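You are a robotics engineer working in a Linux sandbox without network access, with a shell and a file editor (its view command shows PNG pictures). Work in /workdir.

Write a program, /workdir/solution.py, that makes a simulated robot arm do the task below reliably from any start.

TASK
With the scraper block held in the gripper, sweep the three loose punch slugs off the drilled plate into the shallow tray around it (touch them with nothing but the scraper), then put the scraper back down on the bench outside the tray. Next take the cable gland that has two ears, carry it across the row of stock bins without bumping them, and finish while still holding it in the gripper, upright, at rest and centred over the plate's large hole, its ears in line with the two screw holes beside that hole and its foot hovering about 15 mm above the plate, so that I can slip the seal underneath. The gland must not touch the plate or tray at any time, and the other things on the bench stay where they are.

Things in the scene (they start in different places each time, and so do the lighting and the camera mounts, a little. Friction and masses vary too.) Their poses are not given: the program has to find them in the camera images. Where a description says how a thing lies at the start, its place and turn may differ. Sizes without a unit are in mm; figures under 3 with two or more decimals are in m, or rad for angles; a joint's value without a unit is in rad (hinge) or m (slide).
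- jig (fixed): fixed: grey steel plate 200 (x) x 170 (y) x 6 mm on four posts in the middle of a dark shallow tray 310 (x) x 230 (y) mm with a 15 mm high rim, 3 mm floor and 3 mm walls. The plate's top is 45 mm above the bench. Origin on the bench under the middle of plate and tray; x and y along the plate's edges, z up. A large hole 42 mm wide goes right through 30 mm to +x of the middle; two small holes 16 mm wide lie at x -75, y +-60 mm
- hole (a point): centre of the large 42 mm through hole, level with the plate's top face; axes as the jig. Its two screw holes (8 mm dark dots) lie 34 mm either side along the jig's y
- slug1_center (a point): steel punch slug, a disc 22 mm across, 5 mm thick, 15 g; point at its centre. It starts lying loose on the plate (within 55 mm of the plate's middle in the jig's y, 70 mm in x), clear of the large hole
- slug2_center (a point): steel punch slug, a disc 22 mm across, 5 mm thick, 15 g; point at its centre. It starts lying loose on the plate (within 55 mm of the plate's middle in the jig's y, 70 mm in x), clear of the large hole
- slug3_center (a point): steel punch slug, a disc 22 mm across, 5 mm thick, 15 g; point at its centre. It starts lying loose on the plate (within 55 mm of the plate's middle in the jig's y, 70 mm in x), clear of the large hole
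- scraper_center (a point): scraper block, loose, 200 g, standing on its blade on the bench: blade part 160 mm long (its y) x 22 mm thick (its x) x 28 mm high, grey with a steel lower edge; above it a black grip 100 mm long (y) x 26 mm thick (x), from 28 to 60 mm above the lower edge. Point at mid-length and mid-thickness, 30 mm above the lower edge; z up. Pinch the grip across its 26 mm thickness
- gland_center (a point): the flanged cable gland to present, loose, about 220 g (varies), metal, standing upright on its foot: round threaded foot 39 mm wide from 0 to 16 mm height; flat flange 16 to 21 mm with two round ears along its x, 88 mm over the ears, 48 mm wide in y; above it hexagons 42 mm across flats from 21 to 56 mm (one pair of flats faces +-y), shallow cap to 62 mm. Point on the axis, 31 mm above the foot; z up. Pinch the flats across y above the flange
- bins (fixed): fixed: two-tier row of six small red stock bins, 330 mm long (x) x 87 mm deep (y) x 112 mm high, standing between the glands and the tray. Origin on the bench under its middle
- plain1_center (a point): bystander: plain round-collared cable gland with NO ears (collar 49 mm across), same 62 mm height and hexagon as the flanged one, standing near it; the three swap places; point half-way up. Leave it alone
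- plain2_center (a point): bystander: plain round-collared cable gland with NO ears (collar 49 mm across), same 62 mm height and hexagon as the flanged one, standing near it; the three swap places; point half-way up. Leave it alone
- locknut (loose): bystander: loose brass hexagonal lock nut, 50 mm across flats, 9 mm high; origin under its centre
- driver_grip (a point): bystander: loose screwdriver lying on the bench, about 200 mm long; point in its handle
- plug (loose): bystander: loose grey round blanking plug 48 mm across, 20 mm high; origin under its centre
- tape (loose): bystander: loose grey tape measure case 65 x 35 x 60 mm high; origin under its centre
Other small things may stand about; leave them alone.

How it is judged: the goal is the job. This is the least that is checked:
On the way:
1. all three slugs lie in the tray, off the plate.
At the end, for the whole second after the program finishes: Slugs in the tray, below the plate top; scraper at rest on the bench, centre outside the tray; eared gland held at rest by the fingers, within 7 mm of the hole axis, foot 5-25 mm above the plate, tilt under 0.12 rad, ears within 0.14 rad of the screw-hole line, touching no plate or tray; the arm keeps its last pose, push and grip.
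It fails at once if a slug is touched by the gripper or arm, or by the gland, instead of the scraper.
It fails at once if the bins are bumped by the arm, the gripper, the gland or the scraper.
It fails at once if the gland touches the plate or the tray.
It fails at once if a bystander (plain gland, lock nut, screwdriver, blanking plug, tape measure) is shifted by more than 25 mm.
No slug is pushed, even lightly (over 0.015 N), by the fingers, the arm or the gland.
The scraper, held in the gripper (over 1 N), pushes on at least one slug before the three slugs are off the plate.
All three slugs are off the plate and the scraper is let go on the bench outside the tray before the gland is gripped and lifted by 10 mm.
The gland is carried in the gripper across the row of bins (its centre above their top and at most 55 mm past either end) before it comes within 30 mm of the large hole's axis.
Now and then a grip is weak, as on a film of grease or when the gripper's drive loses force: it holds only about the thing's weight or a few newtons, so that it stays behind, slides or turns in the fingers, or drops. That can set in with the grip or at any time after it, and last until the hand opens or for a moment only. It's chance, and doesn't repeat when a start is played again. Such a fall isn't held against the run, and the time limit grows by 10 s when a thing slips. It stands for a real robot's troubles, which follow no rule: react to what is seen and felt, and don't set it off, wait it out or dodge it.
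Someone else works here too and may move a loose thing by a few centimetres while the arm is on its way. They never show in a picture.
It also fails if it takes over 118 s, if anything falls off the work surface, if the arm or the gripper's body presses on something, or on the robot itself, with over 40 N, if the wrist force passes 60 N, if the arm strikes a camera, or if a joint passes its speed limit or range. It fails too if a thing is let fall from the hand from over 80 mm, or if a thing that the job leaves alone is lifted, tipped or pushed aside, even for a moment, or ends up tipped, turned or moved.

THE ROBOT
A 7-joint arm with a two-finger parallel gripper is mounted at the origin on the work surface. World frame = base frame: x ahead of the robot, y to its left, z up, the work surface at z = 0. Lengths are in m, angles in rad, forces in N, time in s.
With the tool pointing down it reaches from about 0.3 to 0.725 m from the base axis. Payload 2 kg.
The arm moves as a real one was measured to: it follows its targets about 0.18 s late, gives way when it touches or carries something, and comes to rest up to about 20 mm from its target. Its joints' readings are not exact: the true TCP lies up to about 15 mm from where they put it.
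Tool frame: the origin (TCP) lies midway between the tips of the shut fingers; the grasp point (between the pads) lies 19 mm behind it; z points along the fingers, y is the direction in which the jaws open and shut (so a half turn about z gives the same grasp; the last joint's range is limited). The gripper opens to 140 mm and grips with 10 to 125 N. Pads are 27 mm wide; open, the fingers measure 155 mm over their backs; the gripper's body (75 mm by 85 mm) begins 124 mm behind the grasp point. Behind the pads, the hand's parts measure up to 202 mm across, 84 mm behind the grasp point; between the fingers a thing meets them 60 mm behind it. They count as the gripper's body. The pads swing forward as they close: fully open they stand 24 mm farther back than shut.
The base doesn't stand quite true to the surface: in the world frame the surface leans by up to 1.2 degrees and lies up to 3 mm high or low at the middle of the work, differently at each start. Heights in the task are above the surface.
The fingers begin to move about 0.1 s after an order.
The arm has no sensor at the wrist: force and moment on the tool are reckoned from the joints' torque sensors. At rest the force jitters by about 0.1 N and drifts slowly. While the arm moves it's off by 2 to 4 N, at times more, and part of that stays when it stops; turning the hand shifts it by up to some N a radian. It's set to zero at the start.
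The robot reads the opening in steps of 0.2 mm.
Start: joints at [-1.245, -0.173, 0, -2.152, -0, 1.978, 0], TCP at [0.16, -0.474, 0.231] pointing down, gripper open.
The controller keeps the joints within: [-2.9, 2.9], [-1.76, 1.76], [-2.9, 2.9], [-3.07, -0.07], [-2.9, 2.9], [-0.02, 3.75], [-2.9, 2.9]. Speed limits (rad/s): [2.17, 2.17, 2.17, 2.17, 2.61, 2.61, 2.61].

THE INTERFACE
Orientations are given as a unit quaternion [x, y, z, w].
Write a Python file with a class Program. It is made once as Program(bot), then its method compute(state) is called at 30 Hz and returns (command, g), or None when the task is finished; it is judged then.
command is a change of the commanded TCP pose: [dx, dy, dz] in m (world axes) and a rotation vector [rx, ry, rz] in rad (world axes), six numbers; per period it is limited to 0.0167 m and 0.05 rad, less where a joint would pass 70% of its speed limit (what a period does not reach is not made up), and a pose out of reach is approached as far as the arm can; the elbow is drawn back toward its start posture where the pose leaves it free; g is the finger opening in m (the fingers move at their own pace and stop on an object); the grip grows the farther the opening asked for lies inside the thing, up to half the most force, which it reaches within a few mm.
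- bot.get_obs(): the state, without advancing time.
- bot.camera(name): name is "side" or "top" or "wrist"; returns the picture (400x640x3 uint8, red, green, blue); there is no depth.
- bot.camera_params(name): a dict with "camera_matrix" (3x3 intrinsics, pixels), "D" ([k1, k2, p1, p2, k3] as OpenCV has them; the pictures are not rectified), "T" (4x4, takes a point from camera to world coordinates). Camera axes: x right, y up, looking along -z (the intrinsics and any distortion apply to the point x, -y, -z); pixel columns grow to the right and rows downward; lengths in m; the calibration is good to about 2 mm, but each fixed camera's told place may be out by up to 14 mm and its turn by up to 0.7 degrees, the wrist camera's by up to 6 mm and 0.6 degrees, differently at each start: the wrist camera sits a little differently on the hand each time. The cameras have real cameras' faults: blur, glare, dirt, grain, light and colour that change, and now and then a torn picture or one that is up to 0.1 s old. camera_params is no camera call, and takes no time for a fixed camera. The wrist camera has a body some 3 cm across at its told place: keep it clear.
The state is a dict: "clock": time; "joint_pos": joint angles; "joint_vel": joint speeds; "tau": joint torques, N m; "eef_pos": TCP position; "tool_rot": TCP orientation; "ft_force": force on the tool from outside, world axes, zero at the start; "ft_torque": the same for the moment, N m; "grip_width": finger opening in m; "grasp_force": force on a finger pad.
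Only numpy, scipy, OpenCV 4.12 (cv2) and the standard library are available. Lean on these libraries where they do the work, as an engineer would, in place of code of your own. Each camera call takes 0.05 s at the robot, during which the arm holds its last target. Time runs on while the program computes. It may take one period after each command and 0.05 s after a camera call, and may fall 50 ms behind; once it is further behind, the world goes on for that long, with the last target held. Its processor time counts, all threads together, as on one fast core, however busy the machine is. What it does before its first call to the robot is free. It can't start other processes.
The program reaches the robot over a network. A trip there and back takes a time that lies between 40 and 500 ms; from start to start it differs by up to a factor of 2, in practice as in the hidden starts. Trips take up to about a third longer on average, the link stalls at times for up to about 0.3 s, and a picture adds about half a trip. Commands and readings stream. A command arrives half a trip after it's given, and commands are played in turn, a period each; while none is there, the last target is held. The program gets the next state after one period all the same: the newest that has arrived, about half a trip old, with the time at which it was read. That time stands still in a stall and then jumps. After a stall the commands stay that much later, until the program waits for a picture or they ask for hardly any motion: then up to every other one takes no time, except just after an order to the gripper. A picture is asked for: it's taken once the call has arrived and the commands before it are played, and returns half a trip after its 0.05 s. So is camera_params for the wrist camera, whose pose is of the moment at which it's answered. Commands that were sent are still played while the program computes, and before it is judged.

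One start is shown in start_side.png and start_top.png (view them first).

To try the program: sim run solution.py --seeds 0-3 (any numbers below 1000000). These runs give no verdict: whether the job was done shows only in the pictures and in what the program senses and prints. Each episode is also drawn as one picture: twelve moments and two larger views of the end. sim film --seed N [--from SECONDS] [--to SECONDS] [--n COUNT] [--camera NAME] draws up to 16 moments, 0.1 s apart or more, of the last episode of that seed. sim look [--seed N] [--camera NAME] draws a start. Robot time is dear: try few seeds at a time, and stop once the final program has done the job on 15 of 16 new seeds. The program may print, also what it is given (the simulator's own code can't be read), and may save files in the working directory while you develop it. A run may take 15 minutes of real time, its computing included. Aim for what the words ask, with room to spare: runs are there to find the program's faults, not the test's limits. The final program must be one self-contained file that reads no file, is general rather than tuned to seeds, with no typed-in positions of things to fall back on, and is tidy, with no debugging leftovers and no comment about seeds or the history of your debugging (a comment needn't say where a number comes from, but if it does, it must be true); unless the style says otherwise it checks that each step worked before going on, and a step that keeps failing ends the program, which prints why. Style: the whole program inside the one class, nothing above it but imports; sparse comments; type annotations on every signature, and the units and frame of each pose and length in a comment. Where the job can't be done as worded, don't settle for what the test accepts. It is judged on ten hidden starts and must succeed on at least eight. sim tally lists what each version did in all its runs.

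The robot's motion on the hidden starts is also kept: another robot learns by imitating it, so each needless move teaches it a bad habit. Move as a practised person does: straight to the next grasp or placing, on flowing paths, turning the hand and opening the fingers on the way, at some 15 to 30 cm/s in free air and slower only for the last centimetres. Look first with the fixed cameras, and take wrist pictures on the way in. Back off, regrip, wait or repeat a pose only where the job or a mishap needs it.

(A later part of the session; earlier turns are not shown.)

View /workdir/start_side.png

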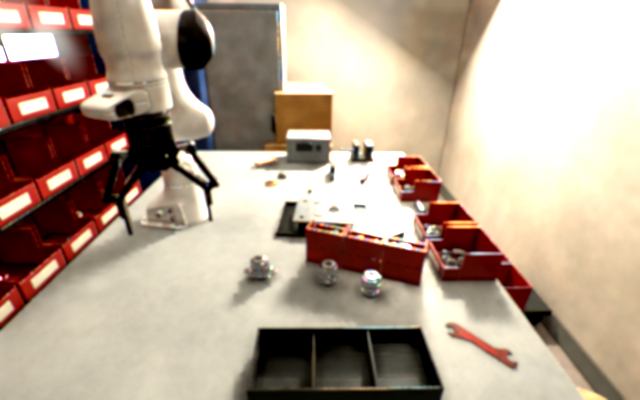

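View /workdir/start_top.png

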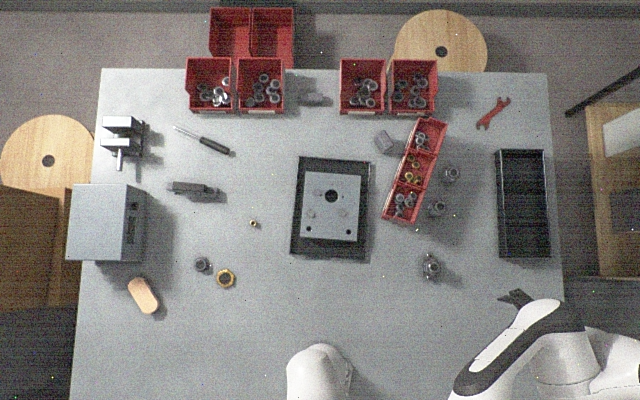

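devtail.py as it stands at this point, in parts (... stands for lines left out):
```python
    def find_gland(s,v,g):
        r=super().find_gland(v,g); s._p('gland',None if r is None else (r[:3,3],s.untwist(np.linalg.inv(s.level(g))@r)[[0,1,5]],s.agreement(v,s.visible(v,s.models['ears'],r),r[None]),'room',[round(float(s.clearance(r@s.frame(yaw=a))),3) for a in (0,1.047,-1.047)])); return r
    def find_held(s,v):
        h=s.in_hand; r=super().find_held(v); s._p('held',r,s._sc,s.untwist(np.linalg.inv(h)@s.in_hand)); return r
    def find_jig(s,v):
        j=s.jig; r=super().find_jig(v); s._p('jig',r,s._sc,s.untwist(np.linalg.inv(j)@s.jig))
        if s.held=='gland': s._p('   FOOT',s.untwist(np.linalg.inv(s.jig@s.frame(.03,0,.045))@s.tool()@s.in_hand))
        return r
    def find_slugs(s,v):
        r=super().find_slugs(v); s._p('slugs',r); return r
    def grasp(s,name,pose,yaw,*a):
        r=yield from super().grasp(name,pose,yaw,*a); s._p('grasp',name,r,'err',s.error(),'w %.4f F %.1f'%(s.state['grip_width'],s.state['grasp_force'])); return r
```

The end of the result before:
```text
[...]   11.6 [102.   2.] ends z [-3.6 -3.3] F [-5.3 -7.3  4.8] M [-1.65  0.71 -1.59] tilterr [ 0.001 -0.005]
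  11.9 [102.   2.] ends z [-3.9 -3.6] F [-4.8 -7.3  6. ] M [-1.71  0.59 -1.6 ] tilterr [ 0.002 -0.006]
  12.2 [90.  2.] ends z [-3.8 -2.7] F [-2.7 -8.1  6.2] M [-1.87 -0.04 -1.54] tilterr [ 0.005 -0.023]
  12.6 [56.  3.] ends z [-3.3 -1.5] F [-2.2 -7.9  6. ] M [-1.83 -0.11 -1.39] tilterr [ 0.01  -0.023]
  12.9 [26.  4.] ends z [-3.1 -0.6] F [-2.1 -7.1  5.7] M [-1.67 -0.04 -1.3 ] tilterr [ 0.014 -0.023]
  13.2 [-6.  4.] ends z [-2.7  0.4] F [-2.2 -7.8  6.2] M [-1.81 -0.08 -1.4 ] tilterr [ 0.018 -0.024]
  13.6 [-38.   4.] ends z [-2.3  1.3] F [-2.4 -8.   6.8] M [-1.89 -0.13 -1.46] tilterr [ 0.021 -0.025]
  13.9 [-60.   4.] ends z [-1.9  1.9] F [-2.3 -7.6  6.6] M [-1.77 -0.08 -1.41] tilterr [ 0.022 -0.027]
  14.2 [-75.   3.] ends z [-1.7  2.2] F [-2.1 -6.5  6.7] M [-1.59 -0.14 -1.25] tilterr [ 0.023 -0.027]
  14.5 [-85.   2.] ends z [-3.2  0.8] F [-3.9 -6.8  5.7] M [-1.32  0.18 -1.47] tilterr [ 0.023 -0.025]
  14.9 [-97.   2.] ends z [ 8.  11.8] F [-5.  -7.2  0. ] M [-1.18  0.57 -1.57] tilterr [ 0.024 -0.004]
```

```bash
cd /workdir; cat > t6.py <<'E'
from rp import *
P=solution.Program(None)
d=pickle.load(open(sorted(glob.glob('d/s_*'))[0],'rb'));par=d['top_p']
RS=pickle.load(open('d/surveys.pkl','rb'));X=[];rng=np.random.default_rng(0)
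def rank(view,fits):
    m=P.models['scraper']
    tint = view.rgb / (view.rgb.sum(2, keepdims=True, dtype=np.float32) + 30)
    tint = cv2.blur(tint[..., 0] - tint[..., 2], (5, 5));tint = np.abs(tint - np.median(tint))
    gx,gy=np.meshgrid([-.006,0,.006],np.linspace(-.042,.042,15));top=np.c_[gx.ravel(),gy.ravel(),gx.ravel()*0+.06]
    ring=P.loop(P.rectangle(.035,.1),.02,.006)[:,:3]
    for p,s in fits:
        A=lambda e:P.agreement(view,e,p[None])[0]
        S=lambda im,pts:P.sample(im,P.project(view,p[None],pts))[0]
        g=S(view.image,top);r=S(view.image,ring);o=m.top[(m.top[:,2]>.05)&(np.abs(m.top[:,4])>.5)]
        true=np.linalg.norm(p[:2,3]-RS[sd].scrapers[0][0][:2,3])<.02
        X.append([n,true,s,A(m.ends),max(0,A(m.beyond)),np.percentile(S(tint,m.edges[:,:3]),90),g.std()/np.percentile(r,75),np.log(g.mean()/np.percentile(r,75)),min(A(o[o[:,0]>0]),A(o[o[:,0]<0])),max(0,np.hypot(*p[:2,3])-.71),A(o)])
    return [fits[0][0]]
P.rank_scrapers=rank;n=0
for sd in range(120):
  if sd==74: continue
  for noise in (0,7):
    im=cv2.imread(f'top/{sd}.png')[...,::-1]
    im=np.clip(im+noise*cv2.GaussianBlur(rng.normal(size=im.shape),(0,0),.6)*2,0,255).astype('u1')
    P.survey(P.make_view(im,par,par['T']@P.DOWN,[]));n+=1
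np.save('d/X.npy',np.array(X,float))
E
OMP_NUM_THREADS=1 python3 t6.py &
cat > t7.py <<'E'
from rp import *
out=[]
for sd in range(1,8):
  for f in sorted(glob.glob(rundir(sd)+'/p*')):
    P,v=load(f)
    if P.held!='scraper':continue
    P.find_held(v)
    if not P.find_jig(v):continue
    plate=P.jig@P.frame(z=.045);m=P.models['slug'];v.noise=max(.5,v.noise-.7)*.6
    st=P.candidates(v,m,plate,P.PLATE[:2],.0015,np.zeros(1),10);r=[]
    for p,s in P.fit_flat(v,'slug',st):
        e=P.visible(v,m,p);q=P.apply(np.linalg.inv(plate)@p,e[:,:3])[:,:2]
        k=np.all([np.hypot(q[:,0]-x,q[:,1]-y)>rr+.003 for x,y,rr in P.HOLES],0)&(np.abs(q)<[.097,.082]).all(1)
        r.append((round(float(P.agreement(v,e[k],p[None])[0]),2),int(k.sum()),*((np.linalg.inv(plate)@p)[:2,3]*1e3).round().astype(int).tolist()))
    print(sd,f[-7:],round(v.noise,2),sorted(r)[::-1][:6])
E
OMP_NUM_THREADS=1 python3 t7.py; wait
python3 -c "
import numpy as np
from scipy.optimize import minimize
np.set_printoptions(precision=3,suppress=True,linewidth=200)
X=np.load('d/X.npy');G=[X[X[:,0]==n] for n in np.unique(X[:,0])];print(len(G),sum(g[:,1].any() for g in G));G=[g for g in G if g[:,1].any()]
sd=X[:,2:].std(0)
print(np.percentile(X[X[:,1]==1,2:],[2,50,98],axis=0));print(np.percentile(X[X[:,1]==0,2:],[2,50,98],axis=0))
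def loss(w):
    t=0
    for g in G:
        z=g[:,2:]/sd@w;t+=np.logaddexp.reduce(z)-np.logaddexp.reduce(z[g[:,1]==1])
    return t+.1*w@w
w=minimize(loss,np.zeros(len(sd))).x/sd;print(w/w[0],w[0])
for W in (w/w[0],np.array([1,.5,-.5,-3,0,0,0,-6,0])):
  m=np.array([(g[g[:,1]==1,2:]@W).max()-(g[g[:,1]==0,2:]@W).max() for g in G]);print(np.sort(m)[:15])
"
```

```text
1 p04.pkl 1.34 [(0.87, 28, 51, -50), (0.82, 28, -62, -26), (0.33, 16, -75, 57), (0.31, 16, -86, -73), (0.3, 16, -72, -59), (0.28, 16, -86, 73)]
1 p05.pkl 0.89 [(0.33, 15, -75, -58), (0.13, 20, 87, 73), (0.09, 18, -49, 72), (0.0, 5, -86, 38), (0.0, 0, 26, 11), (0.0, 0, 25, -11)]
2 p05.pkl 1.01 [(0.83, 28, -32, 59), (0.63, 28, -24, -18), (0.58, 28, -50, -64), (0.56, 16, -72, 58), (0.35, 14, -75, -59), (0.24, 16, -87, 72)]
2 p06.pkl 0.82 [(0.45, 13, -77, -75), (0.28, 22, -57, -74), (0.25, 20, -90, -32), (0.23, 22, -51, 72), (0.14, 10, -89, -74), (0.0, 0, 19, 3)]
3 p04.pkl 1.26 [(0.85, 28, -40, -46), (0.77, 28, -50, 31), (0.37, 16, -71, 58), (0.34, 17, -86, 72), (0.33, 24, 57, 21), (0.28, 15, -71, -59)]
3 p05.pkl 0.86 [(0.31, 15, -78, -61), (0.24, 18, -60, -73), (0.08, 18, 87, 73), (0.03, 14, 88, -75), (0.0, 0, 39, 3), (0.0, 0, 19, -5)]
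4 p04.pkl 1.39 [(0.93, 17, 20, 53), (0.81, 28, -57, 37), (0.78, 28, -25, -2), (0.61, 15, -72, -59), (0.45, 16, -71, 57), (0.29, 15, -86, 72)]
4 p05.pkl 1.13 [(0.3, 22, -88, -30), (0.3, 21, -88, -42), (0.28, 24, -42, 73), (0.27, 11, -89, -74), (0.23, 22, -54, -73), (-0.0, 15, -74, -62)]
5 p04.pkl 1.54 [(0.8, 28, -68, -1), (0.8, 14, -73, -60), (0.63, 28, -50, 47), (0.57, 28, -4, 25), (0.27, 16, -86, -73), (0.22, 13, 90, -74)]
5 p05.pkl 1.05 [(0.43, 15, -74, -59), (0.09, 18, 87, 73), (0.08, 18, 87, -73), (0.03, 11, -88, -73), (0.0, 18, -89, -45), (0.0, 4, -73, -16)]
6 p04.pkl 1.85 [(0.95, 17, 10, 62), (0.94, 28, -42, 4), (0.93, 28, -8, -49), (0.55, 15, -72, 58), (0.39, 15, -72, -60), (0.29, 14, -86, 74)]
6 p05.pkl 1.55 [(0.4, 28, -28, 59), (0.28, 20, 23, 34), (0.26, 25, -52, -23), (0.25, 15, -76, -60), (0.11, 18, 87, -74), (0.1, 11, -89, -73)]
7 p04.pkl 1.17 [(0.95, 23, 23, 53), (0.91, 28, -33, 40), (0.75, 16, -72, 59), (0.29, 16, -71, -59), (0.24, 16, -86, 72), (0.0, 0, 90, -43)]
7 p05.pkl 1.0 [(0.52, 28, -45, 57), (0.28, 16, -64, -74), (0.23, 15, -73, -58), (0.19, 20, 86, -74), (0.13, 11, -89, -73), (0.12, 13, -89, -35)]
238 236
[[ 0.191 -0.029  0.     0.005  0.012 -0.861 -0.053  0.     0.226]
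 [ 0.369  0.301  0.     0.016  0.034 -0.59   0.38   0.     0.548]
 [ 0.569  0.565  0.163  0.029  0.139 -0.15   0.741  0.013  0.798]]
[[ 0.124 -0.231  0.     0.003  0.015 -0.868 -0.092  0.    -0.015]
 [ 0.228  0.098  0.004  0.017  0.065 -0.438  0.283  0.     0.429]
 [ 0.4    0.501  0.366  0.117  0.215  0.125  0.8    0.042  0.822]]
[ 1.     0.031 -0.201 -1.126 -0.884  0.007 -0.    -1.761 -0.046] 50.033105253005196
[-0.095 -0.092 -0.074 -0.074 -0.027 -0.019 -0.016 -0.012 -0.01  -0.009 -0.008 -0.007 -0.007 -0.006 -0.003]
[-0.313 -0.209 -0.181 -0.169 -0.146 -0.123 -0.112 -0.103 -0.096 -0.096 -0.095 -0.084 -0.081 -0.067 -0.065]
```

```bash
cd /workdir; python3 -c "
import numpy as np
np.set_printoptions(precision=3,suppress=True,linewidth=200)
X=np.load('d/X.npy');W=np.array([1,0,-.2,-1.2,-.9,0,0,-2,0])
for n in np.unique(X[:,0]):
  g=X[X[:,0]==n];z=g[:,2:]@W
  if not g[np.argmax(z),1]:
    k=int(n//2);print(k+(k>=74),n%2,g[np.argmax(z),2:],g[g[:,1]==1,2:][:1])
"
cat > t8.py <<'E'
from rp import *
out=[]
for sd in range(1,8):
  for f in sorted(glob.glob(rundir(sd)+'/p*')):
    P,v=load(f)
    if P.held!='scraper':continue
    P.find_held(v);P.find_jig(v)
    X,Y=np.meshgrid(np.arange(-.16,.11,.0006),np.arange(-.12,.12,.0006))
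    uv=P.project(v,P.jig,np.dstack([X,Y,X*0+.05]).reshape(-1,3)).reshape(*X.shape,2)
    out.append(P.sample(v.rgb[...,::-1].copy(),uv))
while len(out)%4:out.append(out[0]*0)
cv2.imwrite('m.png',np.vstack([np.hstack(out[k:k+4]) for k in range(0,len(out),4)]))
E
python3 t8.py
```

View /workdir/m.png

```text
28 1.0 [ 0.209  0.035  0.     0.025  0.047 -0.554  0.234  0.     0.355] []
35 0.0 [ 0.439  0.326  0.     0.005  0.019 -0.551  0.692  0.     0.787] [[ 0.345  0.161  0.     0.006  0.021 -0.907  0.263  0.     0.507]]
35 1.0 [ 0.379  0.299  0.     0.022  0.021 -0.57   0.525  0.     0.666] [[ 0.277  0.162  0.     0.022  0.022 -0.906  0.148  0.     0.377]]
43 0.0 [ 0.477  0.401  0.     0.01   0.036 -0.351  0.694  0.     0.765] [[ 0.465  0.404  0.     0.011  0.026 -0.732  0.392  0.     0.571]]
43 1.0 [ 0.426  0.378  0.011  0.031  0.038 -0.352  0.624  0.     0.689] [[ 0.401  0.39   0.006  0.032  0.032 -0.75   0.262  0.     0.469]]
47 1.0 [ 0.266  0.205  0.     0.026  0.026 -0.635  0.12   0.     0.461] [[ 0.268  0.306  0.     0.029  0.03  -0.735  0.076  0.     0.222]]
50 0.0 [ 0.369  0.275  0.     0.007  0.056 -0.394  0.457  0.     0.561] [[ 0.284  0.368  0.     0.007  0.06  -0.769  0.163  0.     0.269]]
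50 1.0 [ 0.292  0.25   0.     0.022  0.058 -0.386  0.364  0.     0.452] [[ 0.191  0.114  0.     0.024  0.022 -0.812  0.136  0.     0.325]]
68 0.0 [ 0.471  0.494  0.     0.008  0.036 -0.458  0.523  0.     0.693] [[ 0.464  0.386  0.061  0.009  0.015 -0.796  0.296  0.     0.507]]
68 1.0 [ 0.392  0.463  0.015  0.02   0.037 -0.473  0.363  0.     0.542] [[ 0.359  0.381  0.029  0.021  0.021 -0.799  0.105  0.     0.326]]
70 1.0 [ 0.365  0.381  0.     0.023  0.027 -0.661  0.135  0.     0.398] [[ 0.365  0.28   0.     0.02   0.035 -0.352  0.635  0.     0.701]]
73 1.0 [ 0.372  0.445  0.116  0.028  0.054 -0.833  0.064  0.     0.313] [[ 0.337  0.371  0.066  0.022  0.045 -0.463  0.054  0.     0.291]]
87 1.0 [ 0.264  0.248  0.     0.029  0.029 -0.507  0.263  0.     0.465] [[ 0.27   0.442  0.     0.033  0.032 -0.74  -0.015  0.     0.178]]
89 1.0 [ 0.342  0.117  0.     0.02   0.051 -0.545  0.653  0.035  0.693] [[ 0.244  0.047  0.047  0.021  0.034 -0.441  0.205  0.     0.237]]
93 0.0 [ 0.421  0.293  0.     0.006  0.055 -0.381  0.705  0.001  0.725] [[ 0.368  0.306  0.     0.005  0.016 -0.784  0.403  0.     0.55 ]]
96 0.0 [ 0.432  0.285  0.185  0.012  0.025 -0.931  0.543  0.     0.656] [[ 0.432  0.272  0.168  0.01   0.044 -0.247  0.476  0.     0.639]]
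96 1.0 [ 0.375  0.29   0.123  0.024  0.025 -0.95   0.346  0.     0.535] [[ 0.361  0.225  0.106  0.025  0.044 -0.245  0.401  0.     0.573]]
106 1.0 [ 0.274  0.194  0.01   0.024  0.027 -0.91   0.22   0.     0.394] [[ 0.3    0.164  0.     0.03   0.052 -0.386  0.535  0.     0.593]]
109 0.0 [ 0.304  0.263  0.023  0.006  0.041 -0.629  0.302  0.     0.507] [[ 0.393  0.424  0.     0.007  0.057 -0.504  0.448  0.043  0.531]]
109 1.0 [ 0.303  0.273  0.     0.015  0.037 -0.861  0.254  0.023  0.378] [[ 0.35   0.417  0.     0.02   0.048 -0.512  0.432  0.042  0.485]]
111 1.0 [ 0.317  0.016  0.164  0.019  0.097 -0.757  0.452  0.037  0.597] [[ 0.181  0.14   0.     0.029  0.064 -0.143  0.156  0.     0.273]]
114 0.0 [ 0.381  0.311  0.     0.015  0.022 -0.605  0.557  0.     0.724] [[ 0.362  0.346  0.     0.013  0.027 -0.846  0.212  0.     0.419]]
114 1.0 [ 0.28   0.225  0.     0.025  0.021 -0.618  0.25   0.     0.527] []
119 1.0 [ 0.503  0.401  0.     0.014  0.073 -0.562  0.581  0.     0.591] [[ 0.471  0.372  0.     0.019  0.032 -0.497  0.418  0.     0.566]]
```

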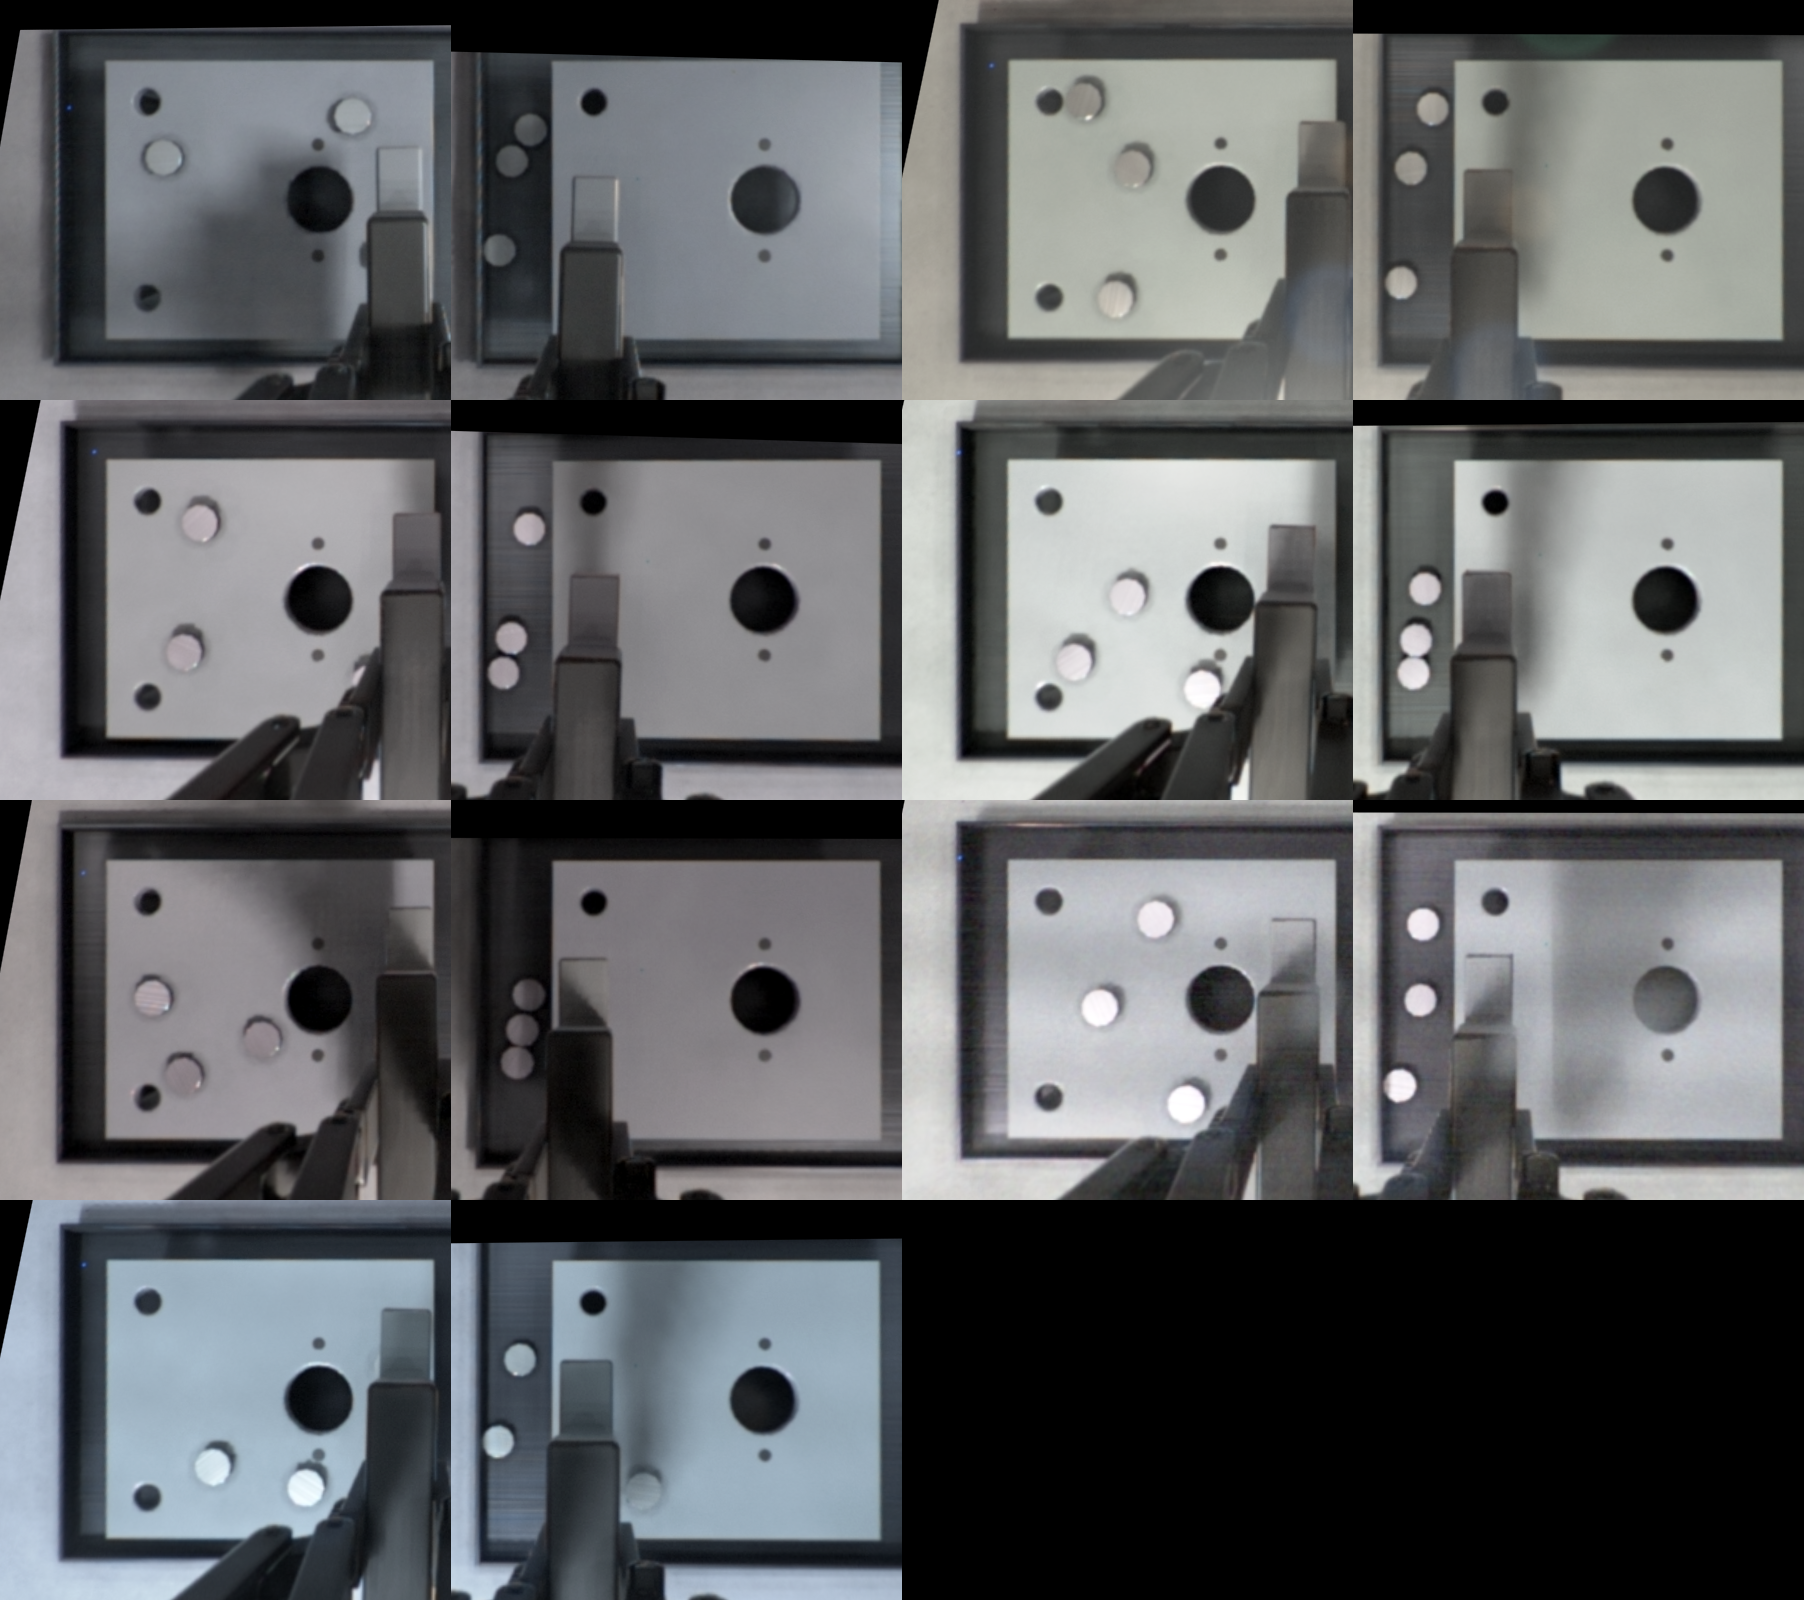

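```bash
cd /workdir; python3 - <<'E'
from ed import Ed
e=Ed()
e.rep('"scraper": 0.030, "gland": 0.026}','"scraper": 0.035, "gland": 0.027}')
e.rep('''    HOVER = 0.015''','''    FIRM = 40  # N on a pad
    HOVER = 0.015''')
e.rep('''        self.trips = []  # s
''','''        self.weak, self.heed_grip = 0, True
        self.lean = np.eye(4)  # the surface's tilt in the world
        self.swept = False
        self.homes = {}
        self.trips = []  # s
''')
e.rep("self.forces = deque(maxlen=5)","self.loads = deque(maxlen=5)  # N and N m, world axes")
e.rep('''        yield from self.clear_plate()
        yield from self.present_gland()
''','''        yield from self.work_with("scraper", self.take_scraper, self.clear_plate)
        yield from self.work_with("gland", self.take_gland, self.present_gland)

    def work_with(self, name: str, take: Callable[[], Steps], work: Callable[[], Steps]) -> Steps:
        for _ in range(5):
            try:
                if self.held:
                    yield from self.regrip(self.homes[name])
                if not self.held:
                    yield from take()
                yield from work()
                return
            except self.Slipped as mishap:
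                print(f"Mishap: {mishap}.")
                yield from self.halt(name)
        raise self.Failed(f"the {name} keeps slipping")
''')
e.rep('''        for _ in range(4):
            if self.survey(self.top_view()):
                return
''','''        for attempt in range(3):
            if self.survey(self.top_view(thorough=attempt > 0)):
                return
''')
e.fn('top_view','''
    def top_view(self, thorough: bool) -> Record:
        shots = [self.picture("top")]
        view = self.make_view(shots[0], self.top_params, self.top_eye, [])
        if not thorough and view.noise < 3.5:
            return view
        shots += [self.picture("top") for _ in range(2)]
        return self.make_view(np.median(shots, axis=0).astype(np.uint8), self.top_params, self.top_eye, [])
''')
e.fn('clear_plate','''
    def clear_plate(self) -> Steps:
        if not self.swept:
            yield from self.sweep_slugs()
            self.swept = True
        yield from self.put_down(self.homes["scraper"])
''')
e.fn('take_scraper','''
    def take_scraper(self) -> Steps:
        for _ in range(6):
            if not self.scrapers:
                break
            guess = self.scrapers[0]
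            yaw = self.pick_yaw(self.heading(guess) + np.pi / 2, guess, self.sweep_yaw(), self.jig)
            self.opening = self.OPENING["scraper"]
            yield from self.move(self.route(np.r_[guess[:2, 3], guess[2, 3] + 0.115, 0, 0, yaw], 0.17))
            pose = yield from self.look_for(self.find_scraper, guess)
            if pose is None:
                self.scrapers.pop(0)
                continue
            self.scrapers[0] = pose
            if (yield from self.grasp("scraper", pose, self.nearest(self.heading(pose) + np.pi / 2, yaw, np.pi))):
                return
        raise self.Failed("could not find the scraper standing and grip it")

    def look_for(self, find: Callable[[Record, ndarray], ndarray | None], guess: ndarray) -> Steps:
        for _ in range(2):
            pose = find((yield from self.wrist_view()), guess)
            if pose is not None:
                return pose
        return None
''')
e.fn('sweep_yaw','''
    def sweep_yaw(self) -> float:
        # The blade lies along the jig's y, with the wrist camera on the side away from the scraper's place.
        return self.nearest(self.heading(self.jig) + self.home_side * np.pi / 2, self.azimuth(self.jig), 2 * np.pi)
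''')
e.fn('blade_at','''
    def blade_at(self, x: float, y: float, height: float) -> ndarray:
        # Stance with the middle of the blade's edge at the jig's x and y, a height above the plate.
        blade, yaw = self.jig @ self.frame(x, y, self.PLATE[2] + height), self.sweep_yaw()
        options = [self.stance(blade @ self.frame(yaw=a) @ np.linalg.inv(self.in_hand), yaw) for a in (0, np.pi)]
        return min(options, key=lambda s: abs(s[5] - yaw))
''')
e.fn('sweep_slugs','''
    def sweep_slugs(self) -> Steps:
        aside, direction = 0.055 * self.home_side, -1
        yield from self.move(self.route(self.blade_at(0.02, aside, 0.055), self.jig[2, 3] + 0.14))
        slugs, left = yield from self.inspect_plate()
        self.place_top_finds()
        for _ in range(5):
            yield from self.stroke(slugs, direction, len(slugs) >= left)
            yield from self.move([(self.raised(self.want + self.error() * np.eye(6)[2], 0.025), self.FAST, 0.015),
                                  (self.blade_at(direction * 0.07, aside, 0.06), self.FAST, 0)])
            slugs, left = yield from self.inspect_plate()
            if left and not slugs:
                yield from self.move([(self.blade_at(-direction * 0.01, aside, 0.06), self.FAST, 0)])
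                slugs, left = yield from self.inspect_plate()
            if not slugs:
                return
            print(f"{len(slugs)} slug(s) still on the plate: sweeping again.")
            direction = 1 if max(x for x, _ in slugs) > 0.075 else -1
        raise self.Failed("slugs stay on the plate")

    def stroke(self, slugs: list[ndarray], direction: int, all_seen: bool) -> Steps:
        # m, jig frame: the blade lands behind the slugs and stops with its face past the plate's edge.
        edge = self.PLATE[0]
        behind = max([-direction * x + 0.036 for x, _ in slugs] + [0 if slugs and all_seen else edge])
        x = -direction * min(behind, edge + 0.004)
        ys = [y for _, y in slugs] + ([] if slugs and all_seen else [-0.05, 0.05])
        y = np.clip((min(ys) + max(ys)) / 2, -0.015, 0.015)
        start = self.blade_at(x, y, 0)
        yield from self.land([(self.raised(start, 0.022), self.FAST, 0.02)], start, 0.016)
        depth = self.want[2] - start[2]
        yield from self.scrape([(self.blade_at(direction * (edge - 0.025), y, depth), self.SWEEP, 0),
                                (self.blade_at(direction * (edge + 0.002), y, depth), 0.06, 0)])
        if self.state["grasp_force"] < self.FIRM:
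            print("Mishap: the grip on the scraper went weak on the plate.")
            inside = self.blade_at(direction * (edge - 0.03), y, 0)
            inside[2] = self.state["eef_pos"][2]
            yield from self.move([(inside, self.SLOW, 0)], press=True)
            place = self.jig @ self.frame(direction * (edge - 0.03), y, self.PLATE[2])
            yield from self.release()
            if not (yield from self.grip_at("scraper", place, self.want[5])):
                raise self.Slipped("the scraper was not gripped again")
        self.heed_grip = True
''')
e.fn('land','''
    def land(self, route: list[tuple[ndarray, float, float]], contact: ndarray, depth: float) -> Steps:
        # Aims a depth (m) past the expected contact stance, and further until the contact is felt.
        free = deque([np.median(self.loads, axis=0)], maxlen=20)
        for want in self.plan(route + [(self.raised(contact, -depth), self.SLOW, 0)]):
            near = want[2] < contact[2] + 0.003
            self.heed_grip &= not near
            yield from self.step(want, press=near)
            if self.state["eef_pos"][2] > contact[2] + 0.012:
                free.append(self.loads[-1])
        self.rest = np.median(free, axis=0)
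        wait = round(self.lag() / self.DT)
        for k in range(wait + 45):
            if self.push()[2] > 3.5 or (k > wait and self.weak):
                return
            yield from self.step(self.raised(self.want, -0.0004 * (k > wait)), press=True)
        raise self.Slipped(f"the {self.held} gives way in the fingers")
''')
e.fn('scrape','''
    def scrape(self, route: list[tuple[ndarray, float, float]]) -> Steps:
        # Presses with about 11 N and tips the blade until that force acts near its middle.
        plan, trim = self.plan(route), np.zeros(6)
        across = self.jig[:2, 0]
        for want in np.vstack([plan, plan[[-1] * 4]]):
            push = self.push()
            if np.linalg.norm(push[:2]) > 20:
                print("The blade is stuck: lifting it.")
                self.want = self.want + self.error()
                return
            lever = (push[3:5] + 0.2 * np.array([-push[1], push[0]])) @ across  # N m about the jig's x, at the blade
            trim[3:5] = (trim[3:5] + 0.004 * across * (lever - np.clip(lever, -0.3, 0.3))).clip(-0.035, 0.035)
            trim[2] = np.clip(trim[2] + 2.5e-5 * (push[2] - 11), -0.004, 0.01)
            if self.weak:
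                trim[2] = min(trim[2] + 0.002, self.state["eef_pos"][2] - want[2] - 0.001)
            yield from self.step(want + trim, press=True)
''')
e.fn('push','''
    def push(self) -> ndarray:
        return np.median(self.loads, axis=0) - self.rest
''')
e.fn('inspect_plate','''
    def inspect_plate(self) -> Steps:
        # The slugs seen on the plate (m, jig frame), and how many are not seen in the tray.
        view = yield from self.locate_work()
        view.noise = 0.6 * max(0.5, view.noise - 0.7)
        left = max(0, 3 - self.count_in_tray(view))
        return self.find_slugs(view, 0.42 if left else 0.7), left
''')
e.fn('locate_work','''
    def locate_work(self) -> Steps:
        for attempt in range(4):
            view = yield from self.wrist_view()
            if not self.find_held(view):
                if attempt:
                    raise self.Slipped(f"the {self.held} has shifted in the fingers")
            elif self.find_jig(view):
                return view
        raise self.Failed("the wrist camera does not show the plate")
''')
e.fn('put_down','''
    def put_down(self, home: Record) -> Steps:
        self.heed_grip = False
        target = self.stance(home.pose @ np.linalg.inv(self.in_hand), home.yaw)
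        cruise = self.jig[2, 3] + (0.135 if self.held == "scraper" else 0.22)
        approach = self.route(self.raised(target, 0.015), cruise, True) if self.want[2] > target[2] + 0.02 else []
        try:
            yield from self.land(approach, target, 0.011)
        except self.Slipped:
            if not self.held:
                raise
        yield from self.release()
''')
e.rep("        yield from self.take_gland()\n        yield from self.cross_bins()","        yield from self.cross_bins()")
e.rep('''            view = yield from self.wrist_view()
            pose = self.find_gland(view, guess)
''','''            pose = yield from self.look_for(self.find_gland, guess)
''')
e.rep('''[(self.raised(start, 0.012), 0.12, 0.005)''','''[(self.raised(start, 0.015), self.SLOW, 0.005)''')
e.fn('hover','''
    def hover(self) -> Steps:
        for attempt in range(8):
            before = self.in_hand
            yield from self.locate_work()
            creep = self.untwist(np.linalg.inv(before) @ self.in_hand)
            if attempt and (np.linalg.norm(creep[:3]) > 0.004 or np.linalg.norm(creep[3:]) > 0.05):
                raise self.Slipped("the gland creeps in the fingers")
            target = self.gland_at(self.HOVER, self.want[5])
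            error = target - self.want
            if np.linalg.norm(error[:2]) < 0.003 and abs(error[2]) < 0.003 and np.linalg.norm(error[3:]) < 0.045 and not self.weak:
                return
            yield from self.move([(target, 0.1, 0)])
            yield from self.settle(0.002, 2.0)
        raise self.Failed("the gland does not settle over the hole")
''')
e.fn('grasp','''
    def grasp(self, name: str, pose: ndarray, yaw: float) -> Steps:
        target = np.r_[pose[:2, 3], pose[2, 3] + self.TIP_HEIGHT[name], 0, 0, yaw]
        above = self.raised(target, max(0.055, self.want[2] - target[2] - 0.025))
        try:
            yield from self.move([(above, 0.2, 0.02), (self.raised(target, 0.03), 0.2, 0), (target, self.SLOW, 0)], guard=9)
        except self.Blocked:
            print(f"The fingers met something on the way to the {name}: looking again.")
        else:
            if (yield from self.grip_at(name, pose, yaw)):
                if name == "gland" or not self.in_box(pose[None, :3, 3], self.jig, 0.19, 0.15)[0]:
                    self.homes[name] = Record(pose=self.tool() @ self.in_hand, yaw=yaw)
                return True
        yield from self.move([(self.raised(self.want, above[2] - self.want[2]), 0.2, 0)])
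        return False

    def grip_at(self, name: str, pose: ndarray, yaw: float) -> Steps:
        target = np.r_[pose[:2, 3], pose[2, 3] + self.TIP_HEIGHT[name], 0, 0, yaw]
        if np.linalg.norm(target - self.want) > 0.001:
            yield from self.move([(target, self.SLOW, 0)])
        yield from self.pause(0.15)
        if np.linalg.norm(self.error()[:2]) > 0.005:
            yield from self.settle(0.004, 1.2)
        for _ in range(round((self.lag() + 0.8) / self.DT)):
            self.opening = max(self.opening - 0.005, self.WIDTH[name] - 0.02)
            yield from self.step(self.want)
            if self.state["grasp_force"] > self.FIRM:
                break
        if self.state["grasp_force"] > self.FIRM and abs(self.state["grip_width"] + 0.002 - self.WIDTH[name]) < 0.003:
            self.held, self.gripped_with = name, self.tool()
            self.weak, self.heed_grip = 0, True
            self.seat(pose)
            return True
        print(f"The grip on the {name} is not firm: taking it again.")
        self.opening = self.OPENING[name]
        yield from self.pause(0.3)
        return False
''')
e.fn('squeezed','''
    def seat(self, pose: ndarray) -> None:
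        # The pads centre the thing and turn its faces parallel to them; its pitch stays as it stood.
        upright = self.DOWN @ np.linalg.inv(self.gripped_with) @ pose
        turn = self.nearest(self.heading(upright), self.heading(upright), np.pi)
        turn = self.nearest(np.pi / 2, turn, np.pi) if self.held == "scraper" else self.nearest(0, turn, np.pi / 3)
        self.in_hand = self.DOWN @ self.frame(upright[0, 3], 0, upright[2, 3], turn)
        self.seated = self.in_hand
        self.set_pitch()

    def set_pitch(self) -> None:
        up = self.gripped_with[:3, :3].T @ self.lean[:3, 2]
        miss = np.cross(self.in_hand[:3, 2], up)[1]
        self.in_hand = self.in_hand.copy()
        self.in_hand[:3, :3] = Rotation.from_rotvec([0, miss, 0]).as_matrix() @ self.in_hand[:3, :3]

    def regrip(self, home: Record) -> Steps:
        name = self.held
        yield from self.put_down(home)
        if not (yield from self.grip_at(name, home.pose, home.yaw)):
            self.lost_at = home.pose
            yield from self.halt(name)

    def halt(self, name: str) -> Steps:
        # Stops to feel whether the thing is still held; if not, clears it and notes where to look for it.
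        self.heed_grip = False
        try:
            yield from self.pause(self.lag() if self.held else 0)
        except self.Slipped as mishap:
            print(f"Mishap: {mishap}.")
        if self.held:
            return
        x, y = self.lost_at[:2, 3]
        on_plate = self.in_box(self.lost_at[None, :3, 3], self.jig, *self.PLATE[:2])[0]
        guess = self.frame(x, y, self.jig[2, 3] + on_plate * self.PLATE[2], self.heading(self.lost_at))
        if name == "scraper":
            self.scrapers = [guess, self.homes[name].pose]
        else:
            self.glands = [guess] + self.glands
        self.opening = self.OPENING[name]
        yield from self.move([(self.raised(self.want, max(0.0, guess[2, 3] + 0.115 - self.want[2])), 0.2, 0)])

    def check_grip(self) -> None:
        name = self.held
        if self.state["grip_width"] < self.WIDTH[name] - 0.008:
            self.held, self.lost_at = None, self.tool() @ self.in_hand
            raise self.Slipped(f"the {name} slipped out of the fingers")
        self.weak = self.weak + 1 if self.state["grasp_force"] < self.FIRM else 0
        lifting = np.linalg.norm(self.state["eef_pos"] - self.gripped_with[:3, 3]) < 0.04
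        if self.heed_grip and self.weak >= (2 if lifting else 12):
            raise self.Slipped(f"the grip on the {name} went weak")
''')
e.rep("        turn = self.nearest(self.heading(upright), self.heading(upright), np.pi)\n","        turn = self.heading(upright)\n")
e.fn('release','''
    def release(self) -> Steps:
        name, self.lost_at, self.held = self.held, self.tool() @ self.in_hand, None
        relief = np.clip(self.error()[2] - 0.002, 0, 0.02)
        for k in range(45):
            if k >= 3:
                self.opening = self.OPENING[name]
            yield from self.step(self.raised(self.want, relief / 5 * (k < 5)), press=True)
            if self.state["grip_width"] > self.WIDTH[name] + 0.004:
                return
        raise self.Failed("the gripper does not open")
''')
e.rep('''        if self.held and self.state["grip_width"] < self.WIDTH[self.held] - 0.008:
            raise self.Slipped(f"the {self.held} slipped out of the fingers")
''','''        if self.held:
            self.check_grip()
''')
e.rep('self.forces.append(self.state["ft_force"])','self.loads.append(np.r_[self.state["ft_force"], self.state["ft_torque"]])')
e.rep('''        rest = np.median(self.forces, axis=0) if self.forces else np.zeros(3)
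        for want in self.plan(route):
            yield from self.step(want, press)
            push = np.median(self.forces, axis=0) - rest
''','''        rest = np.median(self.loads, axis=0) if self.loads else np.zeros(6)
        for want in self.plan(route):
            yield from self.step(want, press)
            push = (np.median(self.loads, axis=0) - rest)[:3]
''')
e.rep("yield from self.pause(0.3)\n        rgb","yield from self.pause(0.4)\n        rgb")
e.rep('''                route.append((self.raised(start, min(cruise - start[2], 0.085)), self.FAST, 0.04))
            first = route[0][0] if route else start
''','''                route += [(self.raised(start, 0.012), self.SLOW, 0)] if self.held and start[2] < 0.06 else []
                route.append((self.raised(start, min(cruise - start[2], 0.1)), self.FAST, 0.04))
            first = route[-1][0] if route else start
''')
e.rep("        return bool(self.scrapers and self.glands)","        if self.scrapers:\n            self.home_side = np.sign((np.linalg.inv(jig) @ self.scrapers[0])[1, 3])\n        return bool(self.scrapers and self.glands)")
e.fn('rank_scrapers','''
    def rank_scrapers(self, view: Record, fits: list[tuple[ndarray, float]]) -> list[ndarray]:
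        # The scraper is grey, even on top and within reach, and its edges stop at its ends.
        model = self.models["scraper"]
        tint = view.rgb / (view.rgb.sum(2, keepdims=True, dtype=np.float32) + 30)
        tint = cv2.blur(tint[..., 0] - tint[..., 2], (5, 5))
        tint = np.abs(tint - np.median(tint))
        back = np.array([(x, y, 0.06) for x in (-0.006, 0, 0.006) for y in np.linspace(-0.042, 0.042, 15)])
        around = self.loop(self.rectangle(0.035, 0.1), 0.02, 0.006)[:, :3]
        merit = []
        for pose, score in fits:
            top, bench = (self.sample(view.image, self.project(view, pose[None], p)) for p in (back, around))
            colour = np.percentile(self.sample(tint, self.project(view, pose[None], model.edges[:, :3])), 90)
            beyond = max(0, self.agreement(view, model.beyond, pose[None])[0])
            merit.append(score - 0.2 * beyond - 1.2 * colour - 0.9 * top.std() / (np.percentile(bench, 75) + 1)
                         - 2 * max(0, np.hypot(*pose[:2, 3]) - 0.71))
        ranked = []
        for k in np.argsort(merit)[::-1]:
            if all(np.linalg.norm(fits[k][0][:2, 3] - p[:2, 3]) > 0.06 for p in ranked):
                ranked.append(fits[k][0])
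        return ranked
''')
e.rep('''        self.top_eye, self.top_jig = shift @ self.top_eye, self.jig.copy()
''','''        self.top_eye, self.top_jig = shift @ self.top_eye, self.jig.copy()
        self.lean[:3, :3] = (self.jig @ np.linalg.inv(self.level(self.jig)))[:3, :3]
        self.set_pitch()
''')
e.rep("pose = self.match_ends(view, pose)\n        return","pose = self.match_ends(view, pose, start)\n        return")
e.rep("pose = self.match_ends(view, pose)\n        pose, score","pose = self.match_ends(view, pose, expected)\n        pose, score")
e.fn('match_ends','''
    def match_ends(self, view: Record, pose: ndarray, expected: ndarray) -> ndarray:
        # Only the scraper's cross edges tell its distance and its place along its length.
        model = self.models["scraper"]
        ray = self.sight_line(view, model, pose)
        along, depth = (a.reshape(-1, 1) for a in np.meshgrid(np.arange(-0.024, 0.024, 0.0005), np.arange(-0.03, 0.03, 0.0015)))
        poses = pose @ self.twist(along * np.eye(6)[1] + (depth + (expected[2, 3] - pose[2, 3]) / ray[2]) * ray)
        ends = self.visible(view, Record(edges=model.ends, solids=[]), pose)
        return poses[np.argmax(self.agreement(view, ends, poses) - 60 * depth[:, 0] ** 2)]
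''')
e.fn('find_held','''
    def find_held(self, view: Record) -> bool:
        model, tool = self.models[self.held], self.tool()
        across = np.abs(self.in_hand[1, :3])  # the pinch axis in the thing's frame
        free = np.sqrt(1 - across ** 2).round(2)
        expected = tool @ self.in_hand
        fits = []
        for slide, turn in ((0.002, 0.002), (0.008, 0.004 if self.held == "scraper" else 0.12)):
            pose = self.anneal(view, model, expected, np.r_[0.0005 + slide * free, turn * across], 6, 150)
            if self.held == "scraper":
                pose = self.match_ends(view, pose, expected)
            fits.append(self.refine(view, model, pose, pose, np.r_[0.002 + 0.006 * free, 0.002 + turn * across]))
        pose, score = fits[1] if fits[1][1] > fits[0][1] + 0.08 else fits[0]
        shift = self.untwist(np.linalg.inv(tool @ self.seated) @ pose)
        if score < 0.35 or shift[2] < -0.016 or np.linalg.norm(shift[3:]) > 0.25:
            return False
        self.in_hand = np.linalg.inv(tool) @ pose
        return True
''')
e.fn('find_slugs','''
    def find_slugs(self, view: Record, threshold: float) -> list[ndarray]:
        # m, jig frame: x and y of each slug on the plate.
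        model, plate = self.models["slug"], self.jig @ self.frame(z=self.PLATE[2])
        holes = [(x, y, r) for x, y, r in self.HOLES
                 if r != self.HOLES[1][2] or self.agreement(view, self.circle(x, y, 0, r, 24, -1), plate[None])[0] > 0.4]
        slugs = []
        for pose, _ in self.fit_flat(view, "slug", self.candidates(view, model, plate, self.PLATE[:2], 0.0015, np.zeros(1), 10)):
            local, edges = np.linalg.inv(plate) @ pose, self.visible(view, model, pose)
            rim = self.apply(local, edges[:, :3])[:, :2]
            plain = (np.abs(rim) < np.array(self.PLATE[:2]) - 0.003).all(1)
            for x, y, r in holes:
                plain &= (np.hypot(*(rim - (x, y)).T) > r + 0.003) & (r < 0.005 or np.hypot(*(local[:2, 3] - (x, y))) > 0.011)
            if plain.sum() >= 14 and self.agreement(view, edges[plain], pose[None])[0] > threshold + 0.012 * (28 - plain.sum()):
                slugs.append(local[:2, 3])
        return [s for k, s in enumerate(slugs) if all(np.linalg.norm(s - other) > 0.018 for other in slugs[:k])]

    def count_in_tray(self, view: Record) -> int:
        plate = self.solid(self.apply(self.jig, self.prism(self.rectangle(*self.PLATE[:2]), 0.039, self.PLATE[2])))
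        view = Record(**{**vars(view), "blockers": view.blockers + [plate]})
        model, floor = self.models["fallen"], self.jig @ self.frame(z=0.003)

        def open_floor(points: ndarray) -> ndarray:
            return ~self.in_box(points, self.jig, 0.07, 0.07) & self.in_sight(view, points)

        starts = self.candidates(view, model, floor, (0.146, 0.106), 0.0015, np.zeros(1), 6, open_floor)
        slugs = [p[:2, 3] for p, score in self.fit_flat(view, "fallen", starts) if score > 0.6 and len(self.visible(view, model, p)) >= 15]
        return sum(all(np.linalg.norm(s - other) > 0.015 for other in slugs[:k]) for k, s in enumerate(slugs))
''')
e.rep("slug = self.circle(0, 0, 0.005, 0.011, 28)","slug, fallen = (self.circle(0, 0, 0.005, 0.011, 28, sign) for sign in (0, 1))")
e.rep("slug=Record(top=slug, edges=slug, solids=[]))","slug=Record(top=slug, edges=slug, solids=[]),\n                    fallen=Record(top=fallen, edges=fallen, solids=[]))")
e.save()
s=open('devtail.py').read()
s=s.replace("""    def find_slugs(s,v):
        r=super().find_slugs(v); s._p('slugs',r); return r
""","""    def find_slugs(s,v,t):
        r=super().find_slugs(v,t); s._p('slugs',[(x*1e3).round().tolist() for x in r],'tray',s._c); return r
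    def count_in_tray(s,v):
        s._c=super().count_in_tray(v); return s._c
    def land(s,route,contact,depth):
        yield from super().land(route,contact,depth); s._p('land',s.held,'dz %.4f'%(s.state['eef_pos'][2]-contact[2]),s.push().round(1))
""").replace("s._p('held',r,s._sc,","s._p('held',r,round(s.agreement(v,s.visible(v,s.models[s.held],s.tool()@s.in_hand),(s.tool()@s.in_hand)[None])[0],2),")
open('devtail.py','w').write(s)
E
cat > t9.py <<'E'
from rp import *
import time
for sd in sys.argv[1:]:
  for f in sorted(glob.glob(rundir(sd)+'/p*'))[2:]:
    P,v=load(f);t=time.process_time()
    if not hasattr(P,'seated'):P.seated=P.in_hand
    if P.held:
      h=P.find_held(v);j=P.find_jig(v);o=[h,P.untwist(P.DOWN@P.in_hand),j]
      if P.held=='scraper':
        v.noise=.6*max(.5,v.noise-.7);o+=[P.count_in_tray(v),[(x*1e3).round().tolist() for x in P.find_slugs(v,.42)]]
    elif P.state['eef_pos'][1]>0:
      r=P.find_scraper(v,P.scrapers[0]);o=[r if r is None else r[:3,3]]
    else: continue
    print(sd,f[-7:],'%.2f'%(time.process_time()-t),*o)
E
OMP_NUM_THREADS=1 python3 t9.py 1 2 3 4 5 6 7
```

```text
1 p03.pkl 0.29 [0.3565 0.2922 0.0026]
1 p04.pkl 0.39 True [-0.0068  0.0001 -0.0317 -0.0042 -0.0044  1.5709] True 0 [[52.0, -50.0], [-62.0, -26.0]]
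1 p05.pkl 0.40 True [-0.0065  0.0001 -0.032  -0.0077 -0.0084  1.5714] True 3 []
1 p07.pkl 0.10 True [-0.0014  0.0002 -0.0286 -0.0007  0.0069  0.0004] True
1 p08.pkl 0.10 True [-0.0004  0.0001 -0.0311 -0.0025  0.0095  0.0015] True
1 p09.pkl 0.10 True [-0.0005 -0.     -0.0311 -0.0042  0.0105  0.0025] True
2 p03.pkl 0.26 None
2 p04.pkl 0.30 [0.4786 0.3987 0.0076]
2 p05.pkl 0.39 True [-0.006   0.0001 -0.034  -0.0049 -0.0052  1.5712] True 0 [[-32.0, 59.0], [-50.0, -64.0], [-21.0, -22.0]]
2 p06.pkl 0.37 True [-0.0068  0.0003 -0.0343 -0.0003 -0.0016  1.5712] True 3 []
2 p08.pkl 0.10 True [ 0.0006  0.     -0.0227 -0.0083 -0.0007  3.1413] True
2 p09.pkl 0.10 True [ 0.0005 -0.0002 -0.0215 -0.0207 -0.0018  3.1407] True
2 p10.pkl 0.10 True [ 0.0004 -0.     -0.022  -0.0105 -0.0026  3.1406] True
2 p11.pkl 0.10 True [ 0.0006 -0.     -0.0216 -0.0216 -0.0036  3.1402] True
3 p03.pkl 0.31 [ 0.5346  0.2924 -0.0003]
3 p04.pkl 0.39 True [ 0.0033  0.     -0.0288 -0.004   0.0035 -1.5697] True 0 [[-41.0, -46.0], [-50.0, 31.0]]
3 p05.pkl 0.37 True [ 0.0043  0.0004 -0.0318 -0.0065  0.0051 -1.568 ] True 3 []
3 p07.pkl 0.10 True [-0.0037  0.     -0.0271  0.066   0.0001 -3.1408] True
3 p08.pkl 0.11 True [-0.0042 -0.0001 -0.0292  0.0281  0.0003 -3.141 ] True
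3 p09.pkl 0.11 True [-0.004  -0.0001 -0.0292  0.0361  0.0002 -3.1406] True
3 p10.pkl 0.10 True [-0.0037 -0.     -0.0283  0.0538  0.0001 -3.14  ] True
4 p03.pkl 0.33 [0.6158 0.2956 0.0033]
4 p04.pkl 0.31 True [ 0.005   0.     -0.0338 -0.0038  0.0033 -1.5697] True 0 [[20.0, 53.0], [-57.0, 37.0], [-25.0, -2.0]]
4 p05.pkl 0.28 True [ 0.0036 -0.     -0.0342 -0.0223  0.0207 -1.5675] True 3 []
5 p03.pkl 0.33 [0.4244 0.4301 0.0095]
5 p04.pkl 0.39 True [-0.0056  0.0001 -0.0346 -0.005  -0.0046  1.5718] True 0 [[-68.0, -1.0], [-50.0, 47.0], [-4.0, 25.0]]
5 p05.pkl 0.31 True [-0.0057  0.0004 -0.0344 -0.0078 -0.0068  1.5729] True 3 []
5 p07.pkl 0.11 True [ 0.0009  0.0004 -0.0281  0.0034 -0.0051 -2.0944] True
5 p08.pkl 0.09 True [ 0.0009  0.0005 -0.0293 -0.0096  0.0083 -2.094 ] True
5 p09.pkl 0.09 True [ 0.0004  0.0006 -0.0286 -0.009   0.0055 -2.0938] True
6 p03.pkl 0.24 [0.5234 0.3046 0.0056]
6 p04.pkl 0.43 True [ 0.0014 -0.0001 -0.0413 -0.0061 -0.0055  1.5714] True 0 [[10.0, 62.0], [-42.0, 4.0], [-8.0, -49.0]]
6 p05.pkl 0.46 True [ 0.0019  0.0001 -0.0446 -0.0011  0.0006  1.5727] True 3 []
6 p07.pkl 0.08 True [-0.0026  0.0002 -0.0308 -0.0003  0.0097  0.0002] True
6 p08.pkl 0.08 True [-0.0028  0.0001 -0.0307 -0.001   0.0118  0.0007] True
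7 p03.pkl 0.25 [ 0.6188  0.3567 -0.0104]
7 p04.pkl 0.28 True [-0.0064 -0.     -0.0188  0.0005  0.0005  1.5708] True 0 [[23.0, 53.0], [-33.0, 40.0]]
7 p05.pkl 0.31 True [-0.0071 -0.0002 -0.0091  0.0084  0.0087  1.5722] True 2 [[-45.0, 57.0]]
```

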